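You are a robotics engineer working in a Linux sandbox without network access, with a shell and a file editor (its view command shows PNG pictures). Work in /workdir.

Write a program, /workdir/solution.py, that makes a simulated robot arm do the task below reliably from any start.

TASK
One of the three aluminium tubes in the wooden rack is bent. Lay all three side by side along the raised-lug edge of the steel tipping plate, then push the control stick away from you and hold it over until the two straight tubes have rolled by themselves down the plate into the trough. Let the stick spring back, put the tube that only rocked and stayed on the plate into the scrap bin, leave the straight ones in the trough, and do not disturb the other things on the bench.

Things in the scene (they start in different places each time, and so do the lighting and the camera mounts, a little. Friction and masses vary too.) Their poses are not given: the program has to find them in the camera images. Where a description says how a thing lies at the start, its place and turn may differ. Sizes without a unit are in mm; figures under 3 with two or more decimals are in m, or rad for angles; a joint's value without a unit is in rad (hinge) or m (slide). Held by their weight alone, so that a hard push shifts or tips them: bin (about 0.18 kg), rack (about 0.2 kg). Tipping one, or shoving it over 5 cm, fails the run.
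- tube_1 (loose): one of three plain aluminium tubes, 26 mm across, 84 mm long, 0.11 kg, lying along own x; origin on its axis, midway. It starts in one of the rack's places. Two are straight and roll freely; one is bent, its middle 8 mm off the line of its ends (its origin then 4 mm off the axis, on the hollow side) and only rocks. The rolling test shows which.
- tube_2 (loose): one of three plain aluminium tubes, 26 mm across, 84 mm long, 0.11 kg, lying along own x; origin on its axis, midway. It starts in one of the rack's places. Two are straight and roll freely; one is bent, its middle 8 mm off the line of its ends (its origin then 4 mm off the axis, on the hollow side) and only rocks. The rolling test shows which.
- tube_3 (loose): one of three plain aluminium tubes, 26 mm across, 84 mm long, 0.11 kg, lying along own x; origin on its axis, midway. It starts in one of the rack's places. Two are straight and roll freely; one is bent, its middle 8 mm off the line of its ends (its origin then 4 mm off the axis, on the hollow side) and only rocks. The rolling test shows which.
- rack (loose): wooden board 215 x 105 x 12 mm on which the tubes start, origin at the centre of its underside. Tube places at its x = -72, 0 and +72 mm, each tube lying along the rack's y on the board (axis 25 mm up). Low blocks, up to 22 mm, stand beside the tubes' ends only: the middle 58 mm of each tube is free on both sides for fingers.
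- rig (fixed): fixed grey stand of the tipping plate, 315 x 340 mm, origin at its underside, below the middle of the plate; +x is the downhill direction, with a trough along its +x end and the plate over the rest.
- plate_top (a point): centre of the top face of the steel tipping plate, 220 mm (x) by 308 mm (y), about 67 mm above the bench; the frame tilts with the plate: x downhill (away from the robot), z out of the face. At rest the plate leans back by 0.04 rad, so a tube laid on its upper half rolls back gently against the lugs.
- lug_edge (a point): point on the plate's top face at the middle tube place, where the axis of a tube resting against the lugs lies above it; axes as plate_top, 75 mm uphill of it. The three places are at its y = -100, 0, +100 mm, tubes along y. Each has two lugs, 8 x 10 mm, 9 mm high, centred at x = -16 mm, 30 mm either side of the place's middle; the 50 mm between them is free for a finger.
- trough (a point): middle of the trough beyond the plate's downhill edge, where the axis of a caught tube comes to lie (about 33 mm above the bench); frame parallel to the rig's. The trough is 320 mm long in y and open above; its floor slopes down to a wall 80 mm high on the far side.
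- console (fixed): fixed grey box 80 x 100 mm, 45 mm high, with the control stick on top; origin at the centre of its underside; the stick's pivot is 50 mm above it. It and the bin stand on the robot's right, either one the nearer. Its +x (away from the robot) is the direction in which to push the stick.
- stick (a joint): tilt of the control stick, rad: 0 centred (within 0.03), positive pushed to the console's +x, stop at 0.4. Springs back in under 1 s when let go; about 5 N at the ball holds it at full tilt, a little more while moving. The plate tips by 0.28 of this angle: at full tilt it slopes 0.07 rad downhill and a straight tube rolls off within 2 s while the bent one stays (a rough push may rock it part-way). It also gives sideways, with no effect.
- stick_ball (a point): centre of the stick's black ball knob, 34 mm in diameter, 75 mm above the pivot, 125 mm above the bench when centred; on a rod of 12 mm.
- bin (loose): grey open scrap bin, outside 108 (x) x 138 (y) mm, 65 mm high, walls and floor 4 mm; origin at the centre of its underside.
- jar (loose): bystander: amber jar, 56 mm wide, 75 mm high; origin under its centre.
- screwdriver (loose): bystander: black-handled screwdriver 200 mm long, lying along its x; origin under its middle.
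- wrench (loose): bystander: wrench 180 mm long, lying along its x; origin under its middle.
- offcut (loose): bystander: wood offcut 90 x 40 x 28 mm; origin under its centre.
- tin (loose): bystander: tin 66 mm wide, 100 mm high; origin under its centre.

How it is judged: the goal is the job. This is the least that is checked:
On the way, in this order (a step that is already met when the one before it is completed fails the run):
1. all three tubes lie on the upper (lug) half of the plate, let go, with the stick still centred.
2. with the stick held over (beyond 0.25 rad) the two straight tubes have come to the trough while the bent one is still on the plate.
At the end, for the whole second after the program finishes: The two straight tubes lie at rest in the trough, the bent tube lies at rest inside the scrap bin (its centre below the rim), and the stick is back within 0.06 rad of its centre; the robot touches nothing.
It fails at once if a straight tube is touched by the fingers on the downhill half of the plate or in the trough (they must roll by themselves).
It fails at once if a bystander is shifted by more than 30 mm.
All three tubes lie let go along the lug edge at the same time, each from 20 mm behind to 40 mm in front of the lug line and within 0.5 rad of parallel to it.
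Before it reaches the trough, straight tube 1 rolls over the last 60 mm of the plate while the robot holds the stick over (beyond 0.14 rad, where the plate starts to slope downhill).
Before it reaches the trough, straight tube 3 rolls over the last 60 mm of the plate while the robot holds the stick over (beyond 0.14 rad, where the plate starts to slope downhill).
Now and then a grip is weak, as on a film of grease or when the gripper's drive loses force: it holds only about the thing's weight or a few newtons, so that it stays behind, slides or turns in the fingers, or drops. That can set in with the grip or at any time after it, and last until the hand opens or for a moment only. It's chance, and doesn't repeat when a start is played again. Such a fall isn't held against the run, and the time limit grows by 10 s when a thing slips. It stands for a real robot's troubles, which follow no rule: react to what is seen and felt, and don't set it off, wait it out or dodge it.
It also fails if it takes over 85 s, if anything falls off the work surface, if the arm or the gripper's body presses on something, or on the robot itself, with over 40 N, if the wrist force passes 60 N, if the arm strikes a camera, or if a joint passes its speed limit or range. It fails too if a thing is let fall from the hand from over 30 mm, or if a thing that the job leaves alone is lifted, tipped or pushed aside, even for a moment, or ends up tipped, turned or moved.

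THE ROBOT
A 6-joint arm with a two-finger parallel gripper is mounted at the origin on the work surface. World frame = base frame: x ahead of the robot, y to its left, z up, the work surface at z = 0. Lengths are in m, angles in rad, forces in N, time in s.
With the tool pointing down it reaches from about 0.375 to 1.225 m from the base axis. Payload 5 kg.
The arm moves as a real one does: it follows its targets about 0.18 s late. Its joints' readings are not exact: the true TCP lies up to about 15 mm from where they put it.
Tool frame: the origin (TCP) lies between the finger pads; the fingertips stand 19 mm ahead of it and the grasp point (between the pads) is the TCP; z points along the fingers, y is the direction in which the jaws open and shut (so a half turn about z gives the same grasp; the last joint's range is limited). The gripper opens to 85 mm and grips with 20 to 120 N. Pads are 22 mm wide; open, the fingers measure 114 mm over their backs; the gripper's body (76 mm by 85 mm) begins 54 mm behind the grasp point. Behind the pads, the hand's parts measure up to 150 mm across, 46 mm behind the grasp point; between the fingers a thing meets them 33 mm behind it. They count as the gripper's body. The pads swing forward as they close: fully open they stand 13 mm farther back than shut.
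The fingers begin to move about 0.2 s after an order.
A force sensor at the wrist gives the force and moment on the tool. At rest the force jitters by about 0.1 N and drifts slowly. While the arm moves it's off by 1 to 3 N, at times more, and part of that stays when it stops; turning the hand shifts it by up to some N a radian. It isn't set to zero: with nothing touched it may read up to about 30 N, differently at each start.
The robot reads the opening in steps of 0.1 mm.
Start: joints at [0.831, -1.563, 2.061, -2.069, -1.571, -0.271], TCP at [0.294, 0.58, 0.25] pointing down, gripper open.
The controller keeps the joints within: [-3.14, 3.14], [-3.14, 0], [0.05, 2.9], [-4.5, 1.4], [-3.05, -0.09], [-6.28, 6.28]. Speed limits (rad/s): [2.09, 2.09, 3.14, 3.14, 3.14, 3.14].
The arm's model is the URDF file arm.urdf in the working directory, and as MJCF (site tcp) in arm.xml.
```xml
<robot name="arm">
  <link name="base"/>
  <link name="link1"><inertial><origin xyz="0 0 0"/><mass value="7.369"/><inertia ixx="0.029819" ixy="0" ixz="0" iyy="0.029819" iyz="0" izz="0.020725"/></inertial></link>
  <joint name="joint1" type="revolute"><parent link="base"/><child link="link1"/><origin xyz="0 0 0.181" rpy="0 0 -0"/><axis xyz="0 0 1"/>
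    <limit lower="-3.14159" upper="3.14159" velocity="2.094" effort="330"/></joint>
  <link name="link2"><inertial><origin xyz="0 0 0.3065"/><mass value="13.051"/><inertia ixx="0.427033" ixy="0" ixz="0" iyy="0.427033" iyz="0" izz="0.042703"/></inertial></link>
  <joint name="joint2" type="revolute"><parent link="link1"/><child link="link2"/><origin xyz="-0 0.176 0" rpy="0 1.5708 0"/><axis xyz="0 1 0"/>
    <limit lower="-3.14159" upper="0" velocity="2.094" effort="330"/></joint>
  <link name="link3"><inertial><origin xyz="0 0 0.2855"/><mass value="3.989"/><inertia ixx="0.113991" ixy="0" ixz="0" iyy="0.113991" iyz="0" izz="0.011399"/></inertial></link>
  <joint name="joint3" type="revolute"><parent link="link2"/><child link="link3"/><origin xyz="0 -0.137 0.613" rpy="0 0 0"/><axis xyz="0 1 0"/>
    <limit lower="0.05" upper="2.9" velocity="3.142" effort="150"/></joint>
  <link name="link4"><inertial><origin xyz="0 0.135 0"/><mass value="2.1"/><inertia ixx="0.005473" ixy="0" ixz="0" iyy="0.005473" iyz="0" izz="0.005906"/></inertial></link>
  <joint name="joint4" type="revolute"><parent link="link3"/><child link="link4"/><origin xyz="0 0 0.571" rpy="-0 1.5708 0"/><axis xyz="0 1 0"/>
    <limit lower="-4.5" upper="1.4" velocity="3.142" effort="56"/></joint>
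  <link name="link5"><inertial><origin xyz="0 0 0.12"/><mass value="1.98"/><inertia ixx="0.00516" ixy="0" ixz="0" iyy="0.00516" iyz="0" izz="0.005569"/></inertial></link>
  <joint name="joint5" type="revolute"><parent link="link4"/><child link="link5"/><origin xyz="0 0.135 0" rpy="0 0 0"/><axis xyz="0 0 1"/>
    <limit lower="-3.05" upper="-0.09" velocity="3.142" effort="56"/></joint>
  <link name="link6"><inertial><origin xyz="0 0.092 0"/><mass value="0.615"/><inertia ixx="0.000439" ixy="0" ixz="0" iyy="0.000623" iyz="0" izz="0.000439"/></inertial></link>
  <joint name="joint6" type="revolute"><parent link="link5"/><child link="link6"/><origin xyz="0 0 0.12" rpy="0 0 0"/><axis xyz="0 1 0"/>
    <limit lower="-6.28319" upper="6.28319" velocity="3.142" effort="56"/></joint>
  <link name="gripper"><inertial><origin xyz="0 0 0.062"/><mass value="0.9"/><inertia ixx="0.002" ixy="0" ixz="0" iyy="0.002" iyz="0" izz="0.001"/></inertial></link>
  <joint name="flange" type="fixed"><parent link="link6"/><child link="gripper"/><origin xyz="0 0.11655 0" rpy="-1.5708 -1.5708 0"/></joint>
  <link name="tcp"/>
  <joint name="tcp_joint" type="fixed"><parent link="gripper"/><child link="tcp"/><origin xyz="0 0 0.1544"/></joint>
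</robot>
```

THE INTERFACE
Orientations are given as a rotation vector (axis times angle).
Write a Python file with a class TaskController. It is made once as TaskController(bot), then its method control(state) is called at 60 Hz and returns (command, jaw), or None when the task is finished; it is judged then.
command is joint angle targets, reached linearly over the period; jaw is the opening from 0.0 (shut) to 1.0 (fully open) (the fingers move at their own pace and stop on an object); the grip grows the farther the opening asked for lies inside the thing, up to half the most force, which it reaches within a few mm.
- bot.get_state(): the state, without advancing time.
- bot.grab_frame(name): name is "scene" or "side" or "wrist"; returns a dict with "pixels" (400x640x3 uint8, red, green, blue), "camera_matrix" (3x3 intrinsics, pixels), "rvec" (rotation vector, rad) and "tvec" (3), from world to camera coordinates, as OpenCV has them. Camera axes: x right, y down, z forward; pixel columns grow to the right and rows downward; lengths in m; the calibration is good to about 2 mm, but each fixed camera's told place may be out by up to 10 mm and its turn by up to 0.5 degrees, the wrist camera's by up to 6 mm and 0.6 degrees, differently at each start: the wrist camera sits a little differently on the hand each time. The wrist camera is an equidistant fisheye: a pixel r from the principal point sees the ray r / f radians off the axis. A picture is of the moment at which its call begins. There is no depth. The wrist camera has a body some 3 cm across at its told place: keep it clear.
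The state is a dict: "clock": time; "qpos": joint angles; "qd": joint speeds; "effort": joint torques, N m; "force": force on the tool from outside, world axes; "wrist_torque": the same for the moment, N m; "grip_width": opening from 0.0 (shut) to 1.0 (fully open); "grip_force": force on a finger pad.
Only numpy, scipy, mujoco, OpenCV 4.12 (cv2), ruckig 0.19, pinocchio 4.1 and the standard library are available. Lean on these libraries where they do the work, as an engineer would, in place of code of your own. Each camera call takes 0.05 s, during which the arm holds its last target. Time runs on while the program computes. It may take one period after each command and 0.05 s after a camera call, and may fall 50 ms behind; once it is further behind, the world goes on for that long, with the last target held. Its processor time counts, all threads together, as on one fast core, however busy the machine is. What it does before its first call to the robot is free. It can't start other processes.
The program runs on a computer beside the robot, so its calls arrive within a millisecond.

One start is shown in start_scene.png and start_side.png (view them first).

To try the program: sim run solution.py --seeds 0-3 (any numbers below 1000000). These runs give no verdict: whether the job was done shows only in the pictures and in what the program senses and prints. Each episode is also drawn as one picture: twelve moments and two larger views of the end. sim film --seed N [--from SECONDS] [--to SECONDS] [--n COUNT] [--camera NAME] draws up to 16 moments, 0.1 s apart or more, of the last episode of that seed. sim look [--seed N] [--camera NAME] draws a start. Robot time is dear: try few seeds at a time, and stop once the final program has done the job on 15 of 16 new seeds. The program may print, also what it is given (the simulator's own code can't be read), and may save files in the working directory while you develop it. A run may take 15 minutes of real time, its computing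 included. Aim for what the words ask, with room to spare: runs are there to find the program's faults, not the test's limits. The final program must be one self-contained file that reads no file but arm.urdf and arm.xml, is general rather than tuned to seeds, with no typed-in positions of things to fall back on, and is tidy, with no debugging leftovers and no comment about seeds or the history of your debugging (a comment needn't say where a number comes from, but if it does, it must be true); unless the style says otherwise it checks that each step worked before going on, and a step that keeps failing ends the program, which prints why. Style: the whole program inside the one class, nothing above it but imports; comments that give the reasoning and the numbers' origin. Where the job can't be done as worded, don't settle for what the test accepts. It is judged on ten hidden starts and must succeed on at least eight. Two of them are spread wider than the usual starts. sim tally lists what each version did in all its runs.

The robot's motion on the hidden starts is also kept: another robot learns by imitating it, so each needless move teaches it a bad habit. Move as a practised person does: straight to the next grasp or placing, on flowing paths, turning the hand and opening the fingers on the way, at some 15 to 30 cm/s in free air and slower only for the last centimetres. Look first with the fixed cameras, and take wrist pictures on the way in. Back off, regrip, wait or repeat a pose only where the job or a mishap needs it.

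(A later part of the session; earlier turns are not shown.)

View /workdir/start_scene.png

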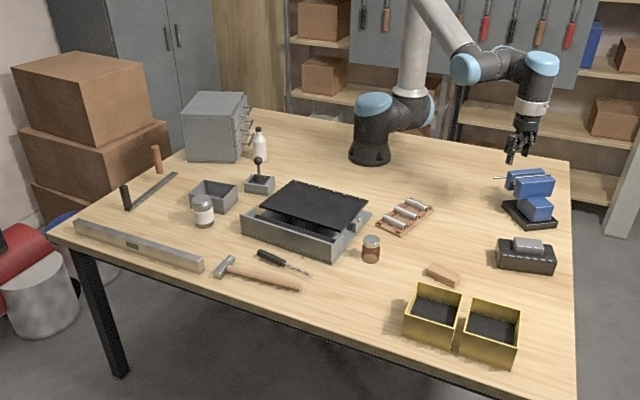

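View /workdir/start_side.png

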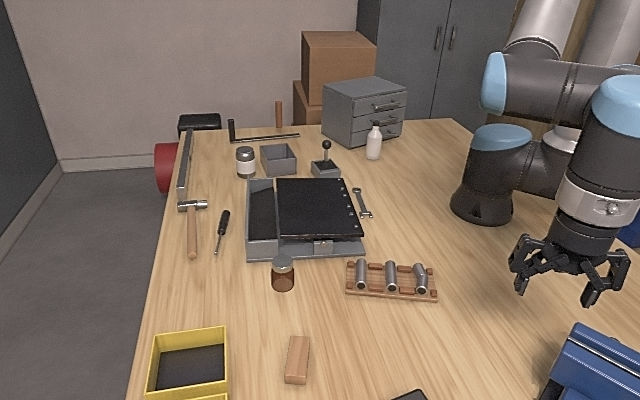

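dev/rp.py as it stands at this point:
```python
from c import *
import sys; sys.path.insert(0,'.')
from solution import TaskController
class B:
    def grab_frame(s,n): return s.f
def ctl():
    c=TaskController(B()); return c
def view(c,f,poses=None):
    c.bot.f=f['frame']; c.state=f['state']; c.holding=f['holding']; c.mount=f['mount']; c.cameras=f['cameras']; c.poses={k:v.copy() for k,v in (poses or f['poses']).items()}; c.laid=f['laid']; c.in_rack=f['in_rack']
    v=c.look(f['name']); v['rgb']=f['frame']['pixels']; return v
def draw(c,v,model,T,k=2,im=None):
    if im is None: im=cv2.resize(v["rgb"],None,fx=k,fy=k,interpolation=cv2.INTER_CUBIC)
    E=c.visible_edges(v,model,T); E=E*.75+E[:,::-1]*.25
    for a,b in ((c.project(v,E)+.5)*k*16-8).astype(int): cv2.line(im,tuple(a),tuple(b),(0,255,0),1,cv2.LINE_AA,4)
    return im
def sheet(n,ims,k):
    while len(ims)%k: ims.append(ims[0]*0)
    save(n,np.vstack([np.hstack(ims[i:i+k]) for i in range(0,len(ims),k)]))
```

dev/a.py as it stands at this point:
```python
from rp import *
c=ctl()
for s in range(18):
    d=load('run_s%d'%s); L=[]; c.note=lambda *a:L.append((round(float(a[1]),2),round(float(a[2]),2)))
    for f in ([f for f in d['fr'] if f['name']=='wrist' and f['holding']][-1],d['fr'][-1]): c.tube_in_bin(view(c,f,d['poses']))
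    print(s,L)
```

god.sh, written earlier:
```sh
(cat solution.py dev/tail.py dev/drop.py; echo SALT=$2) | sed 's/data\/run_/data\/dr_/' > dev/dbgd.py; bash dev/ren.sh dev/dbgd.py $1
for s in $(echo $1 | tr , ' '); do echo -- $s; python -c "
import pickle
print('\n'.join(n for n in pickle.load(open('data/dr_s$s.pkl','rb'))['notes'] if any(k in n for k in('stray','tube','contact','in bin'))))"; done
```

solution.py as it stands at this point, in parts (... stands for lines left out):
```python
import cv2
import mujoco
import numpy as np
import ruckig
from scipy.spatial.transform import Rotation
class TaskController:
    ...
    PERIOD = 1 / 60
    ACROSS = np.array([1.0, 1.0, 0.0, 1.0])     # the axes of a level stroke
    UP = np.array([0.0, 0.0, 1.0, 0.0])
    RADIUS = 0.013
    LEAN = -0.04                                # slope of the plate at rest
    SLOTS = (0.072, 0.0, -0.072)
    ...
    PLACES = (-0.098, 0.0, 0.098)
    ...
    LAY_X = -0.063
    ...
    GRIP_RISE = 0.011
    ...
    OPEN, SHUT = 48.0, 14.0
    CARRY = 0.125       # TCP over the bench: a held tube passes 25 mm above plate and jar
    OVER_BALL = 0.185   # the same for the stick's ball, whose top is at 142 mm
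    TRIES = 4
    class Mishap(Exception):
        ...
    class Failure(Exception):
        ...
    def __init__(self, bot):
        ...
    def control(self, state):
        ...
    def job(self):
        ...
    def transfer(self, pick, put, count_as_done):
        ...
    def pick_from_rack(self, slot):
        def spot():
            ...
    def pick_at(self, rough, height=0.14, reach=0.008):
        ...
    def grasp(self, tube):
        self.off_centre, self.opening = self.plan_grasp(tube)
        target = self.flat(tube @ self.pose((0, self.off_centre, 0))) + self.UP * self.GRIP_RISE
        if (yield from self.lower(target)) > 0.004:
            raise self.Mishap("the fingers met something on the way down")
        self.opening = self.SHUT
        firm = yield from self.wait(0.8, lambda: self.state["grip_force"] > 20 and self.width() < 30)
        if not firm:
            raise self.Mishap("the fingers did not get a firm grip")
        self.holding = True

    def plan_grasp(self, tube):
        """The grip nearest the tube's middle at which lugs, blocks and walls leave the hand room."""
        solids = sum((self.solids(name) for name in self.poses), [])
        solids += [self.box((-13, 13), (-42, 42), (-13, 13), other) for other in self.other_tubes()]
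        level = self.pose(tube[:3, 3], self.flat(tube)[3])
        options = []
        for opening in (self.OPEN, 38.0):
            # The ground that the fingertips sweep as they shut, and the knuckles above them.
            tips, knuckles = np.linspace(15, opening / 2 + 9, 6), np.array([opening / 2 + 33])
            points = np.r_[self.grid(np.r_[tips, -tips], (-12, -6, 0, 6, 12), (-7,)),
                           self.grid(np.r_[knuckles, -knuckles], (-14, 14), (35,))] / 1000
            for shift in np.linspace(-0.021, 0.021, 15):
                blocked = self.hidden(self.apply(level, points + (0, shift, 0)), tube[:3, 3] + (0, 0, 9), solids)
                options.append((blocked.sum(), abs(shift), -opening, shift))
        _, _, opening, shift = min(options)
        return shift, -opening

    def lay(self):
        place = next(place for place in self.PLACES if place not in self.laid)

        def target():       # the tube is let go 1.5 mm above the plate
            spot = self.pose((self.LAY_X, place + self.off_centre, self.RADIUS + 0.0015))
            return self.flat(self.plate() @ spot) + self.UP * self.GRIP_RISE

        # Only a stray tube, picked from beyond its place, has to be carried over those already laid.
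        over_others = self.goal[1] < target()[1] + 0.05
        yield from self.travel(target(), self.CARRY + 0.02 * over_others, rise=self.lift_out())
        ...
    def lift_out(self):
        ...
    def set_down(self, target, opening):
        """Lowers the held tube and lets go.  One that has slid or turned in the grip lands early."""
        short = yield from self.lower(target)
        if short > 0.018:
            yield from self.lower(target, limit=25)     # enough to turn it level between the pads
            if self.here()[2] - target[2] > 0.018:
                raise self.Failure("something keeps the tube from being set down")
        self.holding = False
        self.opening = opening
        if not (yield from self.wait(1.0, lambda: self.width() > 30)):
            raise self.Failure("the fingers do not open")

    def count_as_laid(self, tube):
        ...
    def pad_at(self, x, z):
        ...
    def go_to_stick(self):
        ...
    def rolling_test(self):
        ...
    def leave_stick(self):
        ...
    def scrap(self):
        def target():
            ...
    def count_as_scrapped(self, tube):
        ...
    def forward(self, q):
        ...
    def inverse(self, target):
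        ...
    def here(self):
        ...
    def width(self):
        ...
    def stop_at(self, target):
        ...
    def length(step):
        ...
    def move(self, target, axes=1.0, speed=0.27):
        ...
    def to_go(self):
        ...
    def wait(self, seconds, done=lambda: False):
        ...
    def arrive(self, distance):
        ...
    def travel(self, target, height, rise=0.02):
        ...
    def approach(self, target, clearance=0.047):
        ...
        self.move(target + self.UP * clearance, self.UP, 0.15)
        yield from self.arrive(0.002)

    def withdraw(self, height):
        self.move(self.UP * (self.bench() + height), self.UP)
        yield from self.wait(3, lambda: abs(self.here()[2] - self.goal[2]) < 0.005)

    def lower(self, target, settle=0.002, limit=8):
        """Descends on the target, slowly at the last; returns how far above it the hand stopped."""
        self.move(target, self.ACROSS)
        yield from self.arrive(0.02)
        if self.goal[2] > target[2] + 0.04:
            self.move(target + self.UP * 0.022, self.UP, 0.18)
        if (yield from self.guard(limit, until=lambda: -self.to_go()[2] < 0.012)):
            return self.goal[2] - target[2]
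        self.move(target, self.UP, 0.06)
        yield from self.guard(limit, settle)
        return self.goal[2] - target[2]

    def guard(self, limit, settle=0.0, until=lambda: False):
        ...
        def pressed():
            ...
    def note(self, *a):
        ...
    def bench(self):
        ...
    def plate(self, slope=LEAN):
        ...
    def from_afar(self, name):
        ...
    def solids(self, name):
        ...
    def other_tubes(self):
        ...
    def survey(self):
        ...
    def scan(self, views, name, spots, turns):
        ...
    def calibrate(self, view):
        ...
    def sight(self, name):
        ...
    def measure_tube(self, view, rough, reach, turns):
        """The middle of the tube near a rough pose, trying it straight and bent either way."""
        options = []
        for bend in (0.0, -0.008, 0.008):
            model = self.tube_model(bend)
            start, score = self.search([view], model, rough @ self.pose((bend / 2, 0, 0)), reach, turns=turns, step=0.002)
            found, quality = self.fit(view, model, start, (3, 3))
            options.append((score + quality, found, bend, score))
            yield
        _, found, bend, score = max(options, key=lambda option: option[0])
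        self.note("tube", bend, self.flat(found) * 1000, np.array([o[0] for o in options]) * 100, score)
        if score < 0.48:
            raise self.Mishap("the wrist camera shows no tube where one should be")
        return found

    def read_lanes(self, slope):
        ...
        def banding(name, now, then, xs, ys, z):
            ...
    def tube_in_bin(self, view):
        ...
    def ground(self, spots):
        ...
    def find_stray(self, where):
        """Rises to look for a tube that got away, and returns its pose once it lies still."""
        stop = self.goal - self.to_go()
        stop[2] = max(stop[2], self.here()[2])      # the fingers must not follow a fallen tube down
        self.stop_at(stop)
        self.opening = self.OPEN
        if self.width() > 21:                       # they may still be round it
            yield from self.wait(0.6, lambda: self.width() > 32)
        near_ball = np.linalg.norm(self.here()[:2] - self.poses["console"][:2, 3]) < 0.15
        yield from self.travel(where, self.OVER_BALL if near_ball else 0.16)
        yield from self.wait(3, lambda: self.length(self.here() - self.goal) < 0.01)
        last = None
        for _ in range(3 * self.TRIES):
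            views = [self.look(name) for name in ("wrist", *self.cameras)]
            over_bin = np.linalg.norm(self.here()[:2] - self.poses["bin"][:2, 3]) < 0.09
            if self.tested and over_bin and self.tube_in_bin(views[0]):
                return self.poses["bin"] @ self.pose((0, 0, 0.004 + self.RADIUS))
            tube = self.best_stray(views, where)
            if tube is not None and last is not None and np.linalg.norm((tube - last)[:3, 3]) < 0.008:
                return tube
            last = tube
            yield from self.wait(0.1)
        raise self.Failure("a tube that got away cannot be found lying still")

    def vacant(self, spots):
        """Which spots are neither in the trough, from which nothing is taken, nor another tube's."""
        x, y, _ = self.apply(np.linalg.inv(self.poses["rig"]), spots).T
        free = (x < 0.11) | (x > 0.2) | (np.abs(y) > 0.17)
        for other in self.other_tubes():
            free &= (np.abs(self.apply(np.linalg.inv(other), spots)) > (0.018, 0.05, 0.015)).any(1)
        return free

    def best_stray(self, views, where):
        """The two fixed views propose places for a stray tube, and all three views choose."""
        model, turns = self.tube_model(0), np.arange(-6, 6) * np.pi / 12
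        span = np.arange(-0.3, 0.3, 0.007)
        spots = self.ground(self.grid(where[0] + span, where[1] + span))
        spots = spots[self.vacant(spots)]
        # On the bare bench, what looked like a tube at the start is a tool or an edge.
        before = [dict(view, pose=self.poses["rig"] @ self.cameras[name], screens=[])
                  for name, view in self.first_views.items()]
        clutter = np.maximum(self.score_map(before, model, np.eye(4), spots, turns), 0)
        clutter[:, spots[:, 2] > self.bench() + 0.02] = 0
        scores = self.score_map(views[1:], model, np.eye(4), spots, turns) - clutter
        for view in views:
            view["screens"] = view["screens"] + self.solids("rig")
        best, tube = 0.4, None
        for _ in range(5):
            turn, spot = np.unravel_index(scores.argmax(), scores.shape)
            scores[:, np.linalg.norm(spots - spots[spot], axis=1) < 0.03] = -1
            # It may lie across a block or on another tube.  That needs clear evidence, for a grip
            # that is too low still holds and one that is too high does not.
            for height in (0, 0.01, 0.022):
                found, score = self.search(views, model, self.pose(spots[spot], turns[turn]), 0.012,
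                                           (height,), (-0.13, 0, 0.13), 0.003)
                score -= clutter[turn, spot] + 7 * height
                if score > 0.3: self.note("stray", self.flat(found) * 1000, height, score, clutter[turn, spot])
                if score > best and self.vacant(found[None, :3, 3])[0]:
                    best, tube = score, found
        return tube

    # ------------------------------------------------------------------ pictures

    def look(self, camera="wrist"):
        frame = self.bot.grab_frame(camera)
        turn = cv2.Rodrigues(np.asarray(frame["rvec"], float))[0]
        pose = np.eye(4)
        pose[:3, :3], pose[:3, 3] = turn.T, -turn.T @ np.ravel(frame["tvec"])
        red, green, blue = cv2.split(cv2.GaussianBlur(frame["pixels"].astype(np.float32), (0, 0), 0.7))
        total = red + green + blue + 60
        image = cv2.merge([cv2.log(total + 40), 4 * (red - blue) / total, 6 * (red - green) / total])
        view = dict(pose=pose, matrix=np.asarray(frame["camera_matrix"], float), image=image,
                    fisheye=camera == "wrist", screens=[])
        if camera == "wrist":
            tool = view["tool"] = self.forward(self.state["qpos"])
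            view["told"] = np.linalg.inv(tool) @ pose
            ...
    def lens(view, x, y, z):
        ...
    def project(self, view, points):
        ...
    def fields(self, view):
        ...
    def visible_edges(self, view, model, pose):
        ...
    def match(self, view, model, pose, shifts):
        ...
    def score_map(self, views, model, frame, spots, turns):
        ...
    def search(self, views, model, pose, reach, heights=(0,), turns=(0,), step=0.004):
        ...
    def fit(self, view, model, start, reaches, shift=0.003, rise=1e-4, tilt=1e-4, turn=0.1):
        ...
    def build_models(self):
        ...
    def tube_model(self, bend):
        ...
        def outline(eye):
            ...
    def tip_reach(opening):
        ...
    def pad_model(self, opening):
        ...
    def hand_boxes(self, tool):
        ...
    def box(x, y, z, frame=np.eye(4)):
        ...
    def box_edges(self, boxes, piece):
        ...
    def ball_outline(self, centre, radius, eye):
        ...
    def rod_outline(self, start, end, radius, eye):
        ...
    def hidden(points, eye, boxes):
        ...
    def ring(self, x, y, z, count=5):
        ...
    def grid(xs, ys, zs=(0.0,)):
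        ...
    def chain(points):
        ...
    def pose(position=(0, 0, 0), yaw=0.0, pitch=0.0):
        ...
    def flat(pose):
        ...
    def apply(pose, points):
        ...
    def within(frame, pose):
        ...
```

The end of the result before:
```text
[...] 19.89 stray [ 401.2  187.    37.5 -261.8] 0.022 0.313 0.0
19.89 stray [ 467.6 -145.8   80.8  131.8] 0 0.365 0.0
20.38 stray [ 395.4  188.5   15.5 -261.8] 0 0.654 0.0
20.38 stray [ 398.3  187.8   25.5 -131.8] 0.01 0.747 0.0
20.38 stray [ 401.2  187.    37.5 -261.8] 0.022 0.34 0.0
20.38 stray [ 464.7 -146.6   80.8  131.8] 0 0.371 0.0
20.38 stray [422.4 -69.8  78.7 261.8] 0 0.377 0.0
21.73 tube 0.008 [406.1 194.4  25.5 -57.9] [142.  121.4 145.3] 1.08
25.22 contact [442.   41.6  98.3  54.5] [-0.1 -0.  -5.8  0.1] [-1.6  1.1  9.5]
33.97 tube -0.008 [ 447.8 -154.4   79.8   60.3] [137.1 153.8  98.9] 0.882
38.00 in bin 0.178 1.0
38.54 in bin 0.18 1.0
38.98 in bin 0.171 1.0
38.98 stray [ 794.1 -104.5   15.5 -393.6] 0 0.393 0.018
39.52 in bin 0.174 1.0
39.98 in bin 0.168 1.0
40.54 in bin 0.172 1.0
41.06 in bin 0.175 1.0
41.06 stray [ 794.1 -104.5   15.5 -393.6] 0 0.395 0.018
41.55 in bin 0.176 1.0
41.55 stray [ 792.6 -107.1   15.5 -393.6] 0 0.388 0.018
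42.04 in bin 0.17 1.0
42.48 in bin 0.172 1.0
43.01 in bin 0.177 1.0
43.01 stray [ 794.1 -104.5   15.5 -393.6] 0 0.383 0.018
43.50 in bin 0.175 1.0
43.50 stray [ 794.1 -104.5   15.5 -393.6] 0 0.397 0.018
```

```bash
cd /workdir; cat > dev/a.py <<'E'
from rp import *
ims=[]
for s,t in((1,37.6),(2,40),(8,39),(2,20.5)):
    d=load('dr_s%d'%s)
    for n in('wrist','side','scene'):
        f=min([f for f in d['fr'] if f['name']==n],key=lambda f:abs(f['state']['clock']-t)); im=f['frame']['pixels']
        ims.append(im if n=='wrist' else cv2.resize(im[90:290,150:470],None,fx=2,fy=2))
sheet('a',ims,3)
E
python dev/a.py
```

View /tmp/a.png

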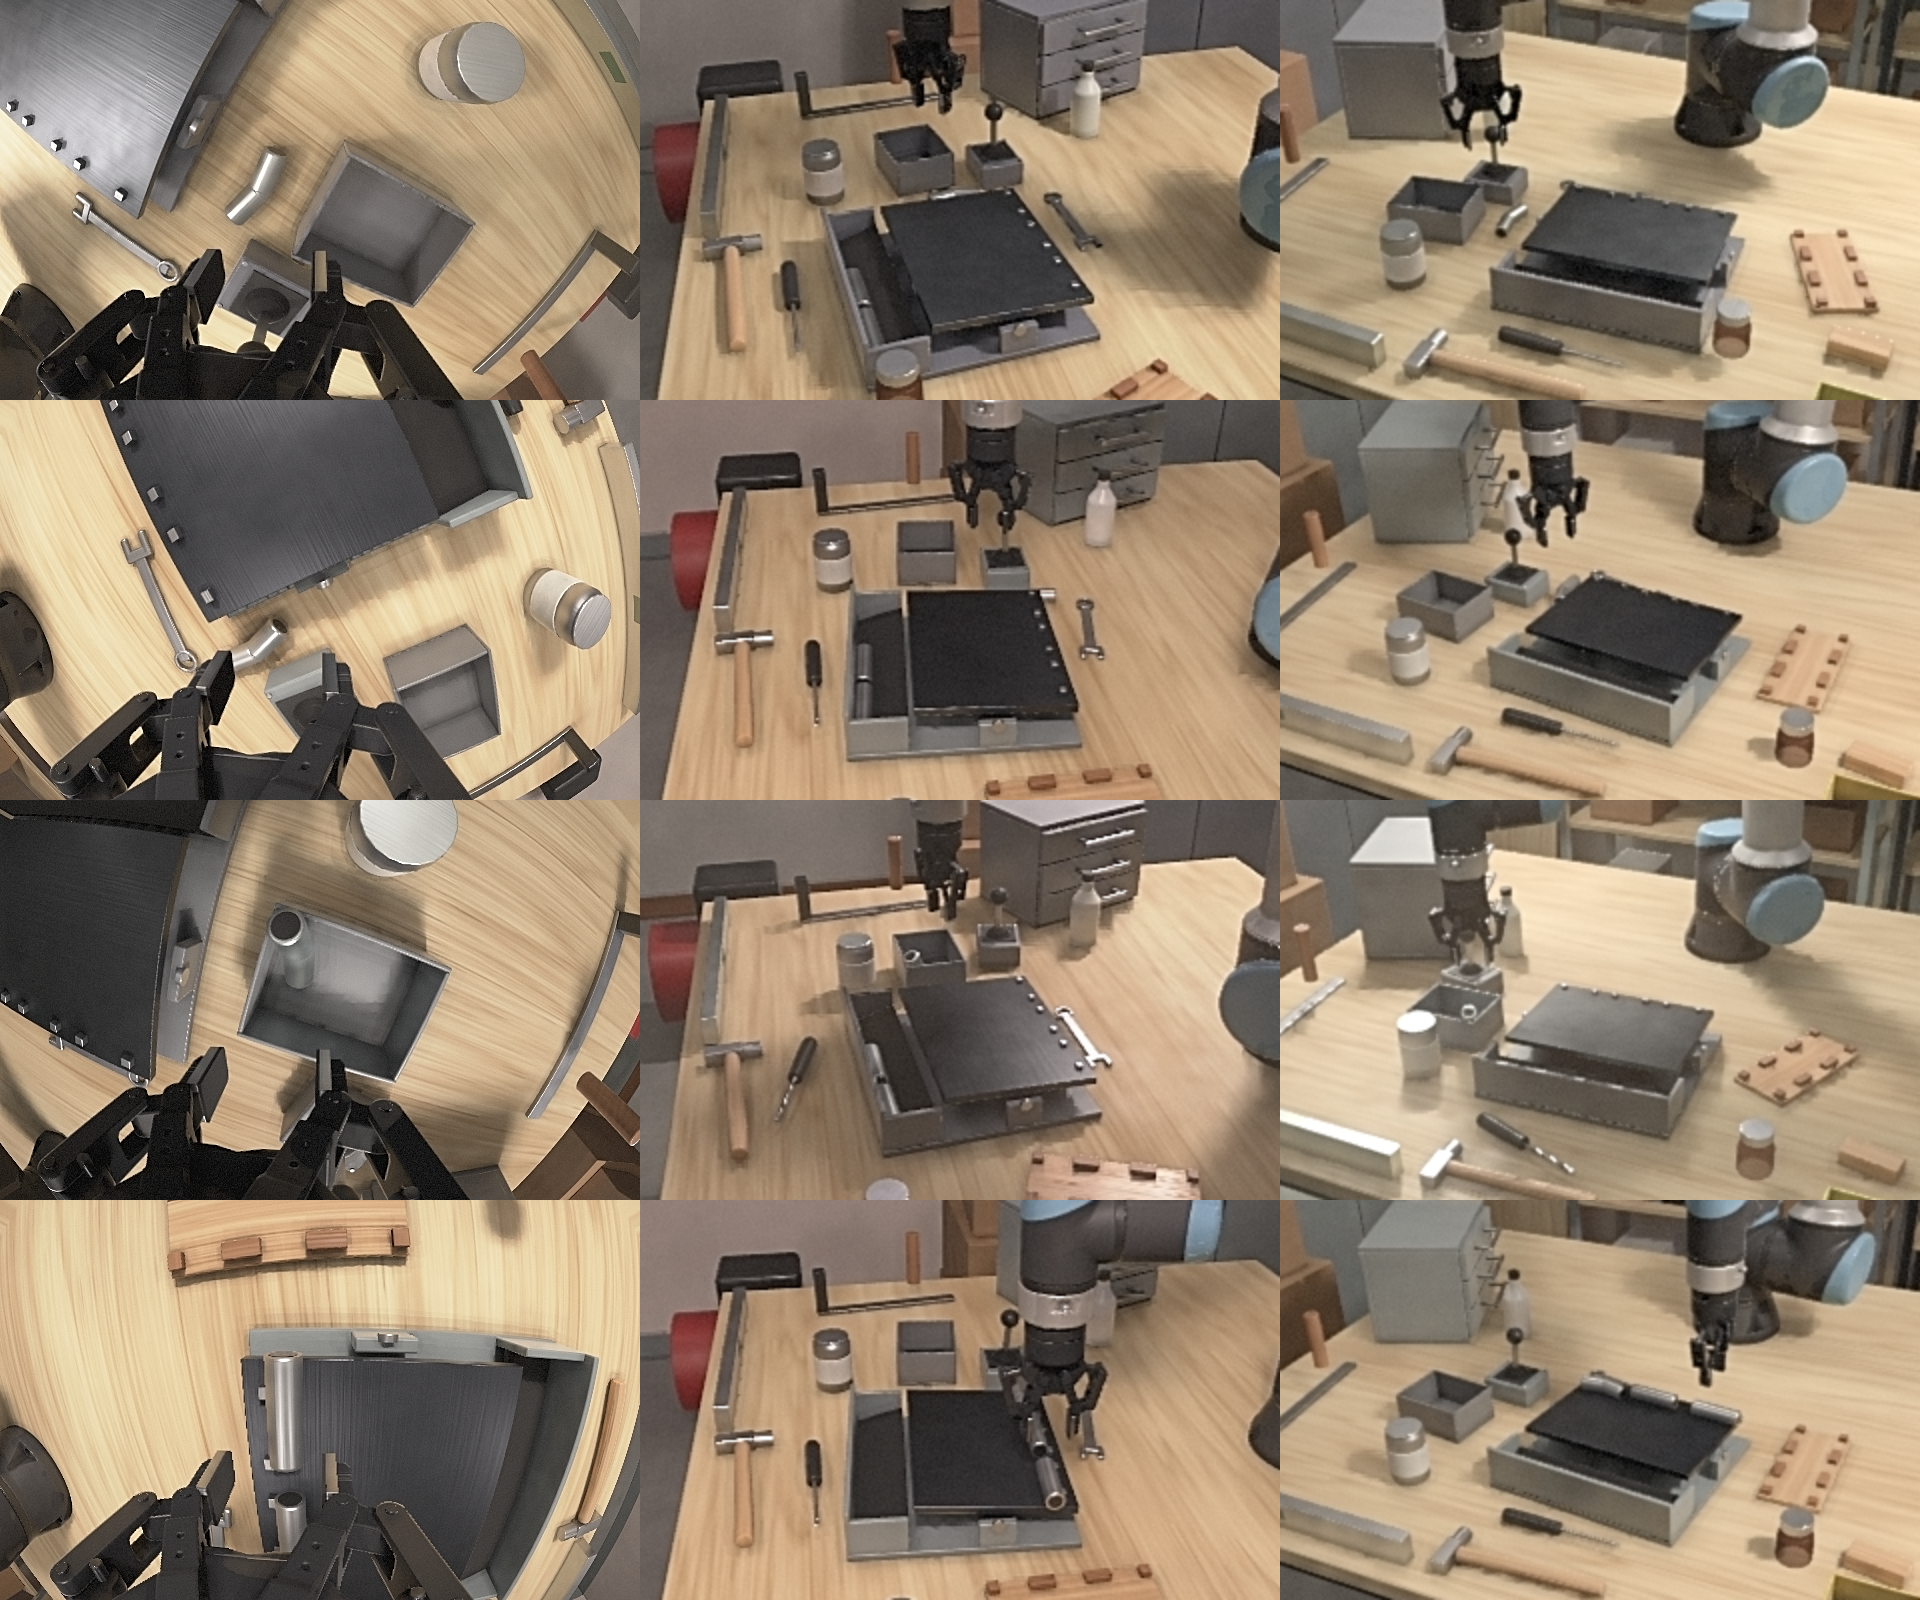

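```bash
cd /workdir; python - <<'E'
s=open('solution.py').read()
def rep(a,b,n=1):
    global s
    assert s.count(a)>=1,a
    s=s.replace(a,b)
def between(a,b,new):
    global s
    i=s.index(a); j=s.index(b,i); s=s[:i]+new+s[j:]
between('    def plan_grasp','    def lay(','''    def plan_grasp(self, tube):
        """The grip nearest the tube's middle at which lugs, blocks and walls leave the hand room."""
        solids = self.solids("rig") + self.solids("rack") + self.solids("console")
        solids.append(self.box((-54, 54), (-69, 69), (0, 65), self.poses["bin"]))
        solids += [self.box((-13, 13), (-42, 42), (-13, 13), other) for other in self.other_tubes()]
        level = self.pose(tube[:3, 3], self.flat(tube)[3])
        options = []
        for opening in (self.OPEN, 40.0, 34.0):
            # The underside of the hand in mm from the tube's axis: the ground that the fingertips
            # sweep as they shut, then outwards and upwards over knuckles and links.
            out = np.r_[np.linspace(15, opening / 2 + 9, 5), opening / 2 + np.array([16, 25, 35]), 68]
            up = np.r_[np.full(5, -7), 5, 32, 40, 80]
            points = np.array([(side * x, y, z) for x, z in zip(out, up) for side in (-1, 1)
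                               for y in np.linspace(-1, 1, 5) * (12 if z < 10 else 16)]) / 1000
            for shift in np.arange(-9, 10) * 0.003:
                blocked = self.hidden(self.apply(level, points + (0, shift, 0)), tube[:3, 3] + (0, 0, 9), solids)
                options.append((blocked.sum(), abs(shift), -opening, shift))
        blocked, _, opening, shift = min(options)
        self.note("plan", blocked, shift * 1000, opening)
        return shift, -opening, blocked == 0

''')
between('        self.off_centre, self.opening = self.plan_grasp','            raise self.Mishap("the fingers met','''        self.off_centre, self.opening, roomy = self.plan_grasp(tube)
        target = self.flat(tube @ self.pose((0, self.off_centre, 0))) + self.UP * self.GRIP_RISE
        # Where the hand may not fit, it feels its way down.
        if (yield from (self.lower(target) if roomy else self.lower(target, creep=True))) > 0.004:
''')
between('    def lower(','    def guard','''    def lower(self, target, settle=0.002, limit=8, creep=False):
        """Descends on the target, slowly at the last; returns how far above it the hand stopped."""
        self.move(target, self.ACROSS)
        yield from self.arrive(0.002 if creep else 0.02)
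        if self.goal[2] > target[2] + 0.04 and not creep:
            self.move(target + self.UP * 0.022, self.UP, 0.18)
        if not (yield from self.guard(limit, until=lambda: -self.to_go()[2] < 0.012)):
            self.move(target, self.UP, 0.02 if creep else 0.06)
            yield from self.guard(limit, settle)
        return self.goal[2] - target[2]

''')
rep("(yield from (self.lower(target) if roomy else self.lower(target, creep=True)))","(yield from self.lower(target, creep=not roomy))")
rep("yield from self.lower(target, limit=25) ","yield from self.lower(target, limit=20, creep=True) ")
rep("options.append((score + quality, found, bend, score))","options.append((score + quality - 10 * abs(self.within(rough, found)[0]), found, bend, score))")
between('''        scores = self.score_map(views[1:], model''','    # ------------------------------------------------------------------ pictures','''        scores = self.score_map(views[1:], model, np.eye(4), spots, turns) - clutter
        screened = [dict(view, screens=view["screens"] + self.solids("rig")) for view in views]
        tube = self.choose_stray(screened, spots, turns, scores, clutter, 0.4)
        if tube is None:
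            # Behind the rig only the wrist camera sees it.  Its fisheye changes a tube's outline
            # from place to place, so the ground near the hand is searched in 8 cm tiles.
            tiles, scores = np.round((spots[:, :2] - where[:2]) / 0.08), np.zeros_like(scores)
            for tile in self.grid(range(-2, 3), range(-2, 3))[:, :2]:
                inside = (tiles == tile).all(1)
                if inside.any():
                    scores[:, inside] = self.score_map(screened[:1], model, np.eye(4), spots[inside], turns)
            tube = self.choose_stray(screened[:1], spots, turns, scores - clutter, clutter, 0.7)
        return tube

    def choose_stray(self, views, spots, turns, scores, clutter, best):
        """Looks closely at the five best-scoring spots; returns the best tube, if good enough."""
        tube = None
        for _ in range(5):
            turn, spot = np.unravel_index(scores.argmax(), scores.shape)
            scores[:, np.linalg.norm(spots - spots[spot], axis=1) < 0.03] = -1
            # It may lie across a block or on another tube.  That needs clear evidence from several
            # views, for a grip that is too low still holds and one that is too high does not.
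            for height in (0, 0.01, 0.022) if len(views) > 1 else (0,):
                for bend in (0.0, -0.008, 0.008):
                    found, score = self.search(views, self.tube_model(bend), self.pose(spots[spot], turns[turn]),
                                               0.012, (height,), (-0.13, 0, 0.13), 0.003)
                    score -= clutter[turn, spot] + 9 * height
                    if score > best - 0.15: self.note("stray", len(views), self.flat(found) * 1000, height, score, clutter[turn, spot])
                    if score > best and self.vacant(found[None, :3, 3])[0]:
                        best, tube = score, found
        return tube

''')
rep("tube = self.choose_stray(screened, spots, turns, scores, clutter, 0.4)","tube = self.choose_stray(screened, spots, turns, scores, clutter, 0.5)")
open('solution.py','w').write(s)
E
cat > dev/a.py <<'E'
from rp import *
import time
c=ctl()
for s in (0,1,2,3,5,8,9,11,15,16):
    d=load('dr_s%d'%s); fr=d['fr']; last=-9
    for i in range(3,len(fr)-2):
        if [f['name'] for f in fr[i:i+3]]==['wrist','side','scene'] and fr[i+2]['state']['clock']==fr[i]['state']['clock']:
            t=fr[i]['state']['clock']
            if t-last<2.5: last=t; continue
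            last=t
            c.first_views={f['name']:view(c,dict(f,cameras=fr[-1]['cameras'])) for f in fr[1:3]}
            V=[view(c,f) for f in fr[i:i+3]]; L=[]; c.note=lambda *a:L.append(a); t0=time.process_time(); T=c.best_stray(V,c.here())
            out='%d %.1f cpu %.2f '%(s,t,time.process_time()-t0)
            if T is not None:
                x=c.flat(T)*1000; o=[a for a in L if np.linalg.norm(a[2][:2]-x[:2])>50]; b=max([a for a in L if np.linalg.norm(a[2]-x)<1],key=lambda a:a[4])
                out+='%s n%d %.2f other %s'%(x.round(),b[1],b[4],[(a[1],round(float(a[4]),2)) for a in o][:4]); c.plan_grasp(T); out+=str(L[-1])
            else: out+=str([(a[1],a[2].round(),a[4]) for a in L])
            print(out)
E
OMP_NUM_THREADS=1 python dev/a.py | sed 's/np.int64//;s/np.float64//'
```

```text
Traceback (most recent call last):
  File "/workdir/dev/a.py", line 11, in <module>
    c.first_views={f['name']:view(c,dict(f,cameras=fr[-1]['cameras'])) for f in fr[1:3]}
                             ~~~~^^^^^^^^^^^^^^^^^^^^^^^^^^^^^^^^^^^^^
  File "/workdir/dev/rp.py", line 10, in view
    v=c.look(f['name']); v['rgb']=f['frame']['pixels']; return v
  File "/workdir/solution.py", line 709, in look
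    view["pose"] = self.poses["rig"] @ self.cameras[camera]
                   ~~~~~~~~~~^^^^^^^
KeyError: 'rig'
```

```bash
cd /workdir; sed -i "s/view(c,dict(f,cameras=fr\[-1\]\['cameras'\])) for f in fr\[1:3\]/view(c,dict(f,cameras=fr[-1]['cameras']),d['poses']) for f in fr[1:3]/" dev/a.py; OMP_NUM_THREADS=1 python dev/a.py | sed 's/np.int64//;s/np.float64//'
```

```text
0 19.7 cpu 1.22 [411. 223.  28.  -0.] n3 0.85 other []('plan', (0), (0.0), -48.0)
0 38.5 cpu 2.00 [  335.  -294.    18. -1571.] n1 1.01 other [(1, 0.83), (1, 0.73), (1, 0.77), (1, 0.69)]('plan', (80), (0.0), -48.0)
1 19.3 cpu 1.24 [505. 251.  18. 132.] n3 0.79 other []('plan', (0), (0.0), -48.0)
1 37.7 cpu 1.10 [  534.  -223.    18. -1439.] n3 0.54 other []('plan', (0), (-27.0), -48.0)
2 19.4 cpu 1.07 [ 475.  116.   82. -130.] n3 0.80 other []('plan', (0), (-9.000000000000002), -48.0)
2 22.4 cpu 1.32 [ 476.  117.   82. -132.] n3 0.84 other []('plan', (0), (-9.000000000000002), -48.0)
2 38.8 cpu 2.02 [  412.  -213.    18. -1571.] n1 1.11 other []('plan', (0), (0.0), -40.0)
3 11.7 cpu 1.38 [389. 324.  30. 130.] n3 1.15 other []('plan', (0), (0.0), -48.0)
3 17.4 cpu 1.02 [451. 135.  82. 130.] n3 0.68 other []('plan', (0), (0.0), -48.0)
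3 36.6 cpu 1.24 [  552.  -218.    18. -1047.] n3 0.79 other []('plan', (0), (0.0), -40.0)
5 14.1 cpu 1.26 [471. 262.  19. 394.] n3 0.92 other []('plan', (0), (0.0), -48.0)
5 39.0 cpu 1.18 [447.  -1.  83.  -0.] n3 0.71 other []('plan', (0), (0.0), -48.0)
8 19.9 cpu 1.22 [ 398.  194.   26. -262.] n3 0.72 other []('plan', (0), (0.0), -48.0)
8 38.0 cpu 2.21 [  557.  -422.    16. -1571.] n1 0.70 other [(3, 0.39), (1, 0.67), (1, 0.57), (1, 0.56)]('plan', (40), (0.0), -48.0)
9 14.6 cpu 1.20 [450.  39.  83.  -0.] n3 0.69 other []('plan', (0), (0.0), -48.0)
9 21.6 cpu 1.07 [432. 163.  83.  -0.] n3 0.61 other []('plan', (0), (-12.0), -48.0)
9 41.7 cpu 1.94 [  416.  -402.    18. -1309.] n1 0.78 other [(1, 0.64), (1, 0.66), (1, 0.75)]('plan', (80), (0.0), -48.0)
11 20.4 cpu 1.08 [ 433.   48.   81. -132.] n3 0.63 other [(3, 0.53), (3, 0.56), (3, 0.54)]('plan', (0), (0.0), -48.0)
15 6.7 cpu 1.46 [ 485.  189.   29. -262.] n3 0.76 other [(3, 0.7)]('plan', (0), (-6.0), -40.0)
15 12.9 cpu 1.22 [ 466. -103.   82.   -0.] n3 0.63 other []('plan', (0), (-9.000000000000002), -48.0)
15 45.1 cpu 1.95 [ 460. -178.   17. 1439.] n1 0.93 other [(1, 0.62), (1, 0.55)]('plan', (44), (27.0), -48.0)
16 5.5 cpu 1.07 [ 489.  225.   30. -130.] n3 1.00 other []('plan', (0), (0.0), -48.0)
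16 11.4 cpu 1.40 [ 423. -118.   84. -132.] n3 0.67 other []('plan', (0), (-9.000000000000002), -48.0)
16 22.7 cpu 1.33 [ 435.  -35.   84. -132.] n3 0.60 other [(3, 0.47), (3, 0.59)]('plan', (0), (0.0), -48.0)
```

```bash
cd /workdir; python - <<'E'
s=open('solution.py').read()
def rep(a,b,n=1):
    global s
    assert s.count(a)>=1,a
    s=s.replace(a,b)
def between(a,b,new):
    global s
    i=s.index(a); j=s.index(b,i); s=s[:i]+new+s[j:]
between('                for bend in (0.0, -0.008, 0.008):\n                    found','        return tube\n\n    # ---','''                found, score = self.search(views, self.tube_model(0), self.pose(spots[spot], turns[turn]),
                                           0.012, (height,), (-0.13, 0, 0.13), 0.003)
                score -= clutter[turn, spot] + 9 * height
                if score > best - 0.15: self.note("stray", len(views), self.flat(found) * 1000, height, score, clutter[turn, spot])
                if score > best and self.vacant(found[None, :3, 3])[0]:
                    best, tube = score, found
''')
rep("scores, clutter, 0.5)","scores, clutter, 0.45)")
rep("scores - clutter, clutter, 0.7)","scores - clutter, clutter, 0.6)")
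between('''        """Which spots are neither''','        for other in self.other_tubes():\n            free','''        """Which spots a stray tube can be taken from: not trough, rig's foot, bin or console,
        and not another tube's place."""
        x, y, z = self.apply(np.linalg.inv(self.poses["rig"]), spots).T
        free = (x < -0.125) | (x > 0.21) | (np.abs(y) > 0.18) | ((z > 0.06) & (x < 0.11))
        for name, half in (("bin", (0.064, 0.079)), ("console", (0.05, 0.06))):
            free &= (np.abs(self.apply(np.linalg.inv(self.poses[name]), spots)[:, :2]) > half).any(1)
''')
between('''        last = None
        for _ in range(3 * self.TRIES)''','        raise self.Failure("a tube that got away','''        tube = None
        for _ in range(2 * self.TRIES):
            views = [self.look(name) for name in ("wrist", *self.cameras)]
            over_bin = np.linalg.norm(self.here()[:2] - self.poses["bin"][:2, 3]) < 0.09
            if self.tested and over_bin and self.tube_in_bin(views[0]):
                return self.poses["bin"] @ self.pose((0, 0, 0.004 + self.RADIUS))
            if tube is not None:
                again, score = self.search(views, self.tube_model(0), tube, 0.012, step=0.003)
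                self.note("again", self.within(tube, again) * 1000, score)
                if score > 0.25 and np.linalg.norm(self.within(tube, again)) < 0.007:
                    return tube
            tube = self.best_stray(views, where)
            yield from self.wait(0.1)
''')
open('solution.py','w').write(s)
E
OMP_NUM_THREADS=1 python dev/a.py | sed 's/np.int64//;s/np.float64//' | cut -c1-170;  bash dev/god.sh 1,2,6,7 1 | grep -v 'drawn\|stray'
```

```text
0 19.7 cpu 0.84 [411. 223.  28.  -0.] n3 0.85 other []('plan', (0), (0.0), -48.0)
0 38.5 cpu 1.40 [  253.  -367.    18. -1309.] n1 0.83 other []('plan', (0), (0.0), -48.0)
1 19.3 cpu 0.67 [505. 251.  18. 132.] n3 0.79 other []('plan', (0), (0.0), -48.0)
1 37.7 cpu 0.54 [  533.  -220.    18. -1439.] n3 0.50 other []('plan', (0), (-27.0), -48.0)
2 19.4 cpu 0.70 [ 475.  116.   82. -130.] n3 0.80 other []('plan', (0), (-9.000000000000002), -48.0)
2 22.4 cpu 0.75 [ 476.  117.   82. -132.] n3 0.84 other []('plan', (0), (-9.000000000000002), -48.0)
2 38.8 cpu 1.36 [  416.  -213.    18. -1309.] n1 1.07 other []('plan', (0), (0.0), -40.0)
3 11.7 cpu 0.75 [389. 324.  30. 130.] n3 1.15 other []('plan', (0), (0.0), -48.0)
3 17.4 cpu 0.66 [451. 135.  82. 130.] n3 0.68 other []('plan', (0), (0.0), -48.0)
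3 36.6 cpu 0.71 [  554.  -220.    18. -1047.] n3 0.79 other []('plan', (0), (0.0), -40.0)
5 14.1 cpu 0.76 [466. 259.  19. 394.] n3 0.88 other []('plan', (0), (0.0), -48.0)
5 39.0 cpu 0.71 [444.  -1.  83.  -0.] n3 0.54 other []('plan', (0), (0.0), -48.0)
8 19.9 cpu 0.77 [ 398.  194.   26. -262.] n3 0.72 other []('plan', (0), (0.0), -48.0)
8 38.0 cpu 1.31 [ 487. -321.   16.   -0.] n1 0.74 other [(3, 0.39), (3, 0.32), (1, 1.0)]('plan', (30), (27.0), -48.0)
9 14.6 cpu 0.81 [453.  39.  83.  -0.] n3 0.58 other []('plan', (0), (0.0), -48.0)
9 21.6 cpu 0.74 [438. 163.  83.  -0.] n3 0.59 other []('plan', (0), (-12.0), -48.0)
9 41.7 cpu 1.40 [ 345. -270.   18. -132.] n1 0.65 other [(1, 0.57)]('plan', (0), (0.0), -48.0)
11 20.4 cpu 0.74 [ 440.   52.   81. -262.] n3 0.60 other [(3, 0.53)]('plan', (0), (0.0), -48.0)
15 6.7 cpu 0.70 [ 485.  189.   29. -262.] n3 0.76 other []('plan', (0), (-6.0), -40.0)
15 12.9 cpu 0.54 [ 466. -103.   82.   -0.] n3 0.63 other []('plan', (0), (-9.000000000000002), -48.0)
15 45.1 cpu 1.52 [  329.  -203.    17. -1179.] n1 0.70 other []('plan', (0), (-18.000000000000004), -40.0)
16 5.5 cpu 0.68 [ 489.  225.   30. -130.] n3 1.00 other []('plan', (0), (0.0), -48.0)
16 11.4 cpu 0.63 [ 423. -118.   84. -132.] n3 0.67 other []('plan', (0), (-9.000000000000002), -48.0)
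16 22.7 cpu 0.63 [ 438.  -35.   84. -132.] n3 0.59 other [(3, 0.47)]('plan', (0), (0.0), -48.0)
seed 1: stopped at 39.64 s: the arm or the gripper's body pressed on something with over 40 N (gripper body on bin_c4) (39.64 s, 0.9 s of it while the program computed)
  peaks (forces smoothed over 0.04 s; joint_speed as a share of its limit): {'wrist_N': 48.27, 'joint_speed': 0.41}
  printed:
    plan {2: 0.79, 4: 1.06}
    18.4 s: the tube slipped from the fingers.
    36.0 s: the tube slipped from the fingers.
    39.6 s: the fingers met something on the way down.
seed 2: ran (44.22 s, 1.07 s of it while the program computed)
  peaks (forces smoothed over 0.04 s; joint_speed as a share of its limit): {'wrist_N': 45.14, 'joint_speed': 0.35}
  printed:
    plan {2: 1.09, 4: 0.68}
    18.6 s: the tube slipped from the fingers.
    34.4 s: the tube slipped from the fingers.
    Done: the straight tubes rolled into the trough and the bent one is in the bin.
seed 6: ran (43.59 s, 0.94 s of it while the program computed)
  peaks (forces smoothed over 0.04 s; joint_speed as a share of its limit): {'wrist_N': 11.36, 'joint_speed': 0.38}
  printed:
    plan {2: 0.9, 4: 0.84}
    17.8 s: the tube slipped from the fingers.
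    34.7 s: the tube slipped from the fingers.
    Done: the straight tubes rolled into the trough and the bent one is in the bin.
seed 7: ran (49.28 s, 1.28 s of it while the program computed)
  peaks (forces smoothed over 0.04 s; joint_speed as a share of its limit): {'wrist_N': 9.33, 'joint_speed': 0.33}
  printed:
    plan {0: 1.01, 4: 1.75}
    5.2 s: the tube slipped from the fingers.
    16.8 s: the tube slipped from the fingers.
    29.5 s: the tube slipped from the fingers.
    Done: the straight tubes rolled into the trough and the bent one is in the bin.
4 run
-- 1
2.23 tube -0.008 [508.7 373.4  30.4 435.9] [129.5 190.6  96.4] 1.314
9.38 tube 0.0 [445.  347.7  30.2 434.8] [190.6 141.1 143.2] 1.274
15.72 tube 0.0 [381.9 312.4  30.3 432.9] [174.7 134.7 128.1] 1.157
20.82 tube 0.0 [509.8 252.   18.1 236.5] [161.2 131.8 113.6] 1.111
33.12 tube -0.008 [487.3 -79.4  82.4  88.4] [ 91.2 148.9  65.6] 0.912
38.52 tube 0.008 [  538.7  -229.5    18.1 -1614.7] [147.5 102.9 178.2] 1.31
39.62 contact [  514.8  -228.5    40.4 -1614.7] [ -0.1   0.1 -11.3   0. ] [-16.2  16.3  54.3]
-- 2
2.63 tube -0.008 [551.6 283.4  31.1 -18.1] [144.8 166.9  95.9] 1.226
9.40 tube 0.0 [482.5 285.5  30.2 -14.7] [175.3 142.7 150.6] 1.271
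15.57 tube 0.0 [410.4 286.5  30.3 -21. ] [186.6 133.5 144. ] 1.347
20.32 tube 0.0 [465.1 115.8  82.1  52.2] [97.9 93.2 96.6] 0.737
23.43 contact [486.6  93.3 103.6 -88.2] [-0.  -0.  -8.4 -0.1] [-5.2  0.1 21.4]
31.84 tube -0.008 [ 465.3 -100.5   82.5  -98.7] [112.5 141.1  71.1] 0.841
37.06 tube -0.008 [  431.   -202.7    18.2 -1441. ] [152.4 191.7  99.9] 1.299
42.79 in bin 1.119 1.0
-- 6
2.55 tube -0.008 [ 540.2  314.4   31.1 -102.7] [140.6 189.8 108.4] 1.396
9.47 tube 0.0 [ 472.3  327.9   30.6 -100.9] [183.6 147.  165. ] 1.408
15.88 tube 0.0 [400.  328.8  30.7 -98.4] [176.6 140.2 150.3] 1.299
19.52 tube 0.0 [397.6 330.   30.6 -95.9] [183. 149. 146.] 1.415
31.99 tube -0.008 [473.5 -94.6  82.9 -18.4] [123.7 192.5  77.8] 1.182
36.81 tube -0.008 [ 510.7 -233.3   18.6 -641.9] [161.2 167.1 122.6] 1.246
42.24 in bin 0.963 0.766
-- 7
2.42 tube -0.008 [ 587.4  381.    31.3 -131. ] [129.1 192.6  88.5] 1.379
7.47 tube 0.008 [ 503.6  214.7   19.3 -228.3] [146.9 118.8 184.4] 1.298
14.90 tube 0.0 [ 518.5  387.8   30.2 -123. ] [198.5 162.2 166.4] 1.475
18.52 tube 0.0 [ 517.1  387.    30.2 -114.8] [197.3 164.4 160.8] 1.461
25.85 tube 0.0 [ 446.9  396.5   30.3 -122.7] [187.3 141.7 150.2] 1.359
31.12 tube 0.0 [460.2  70.   82.2 -47.8] [176.5 124.3 130.4] 0.988
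42.30 tube 0.008 [ 458.9 -131.9   82.6  -28.6] [152.9  76.4 208.8] 1.28
47.93 in bin 0.69 0.768
```

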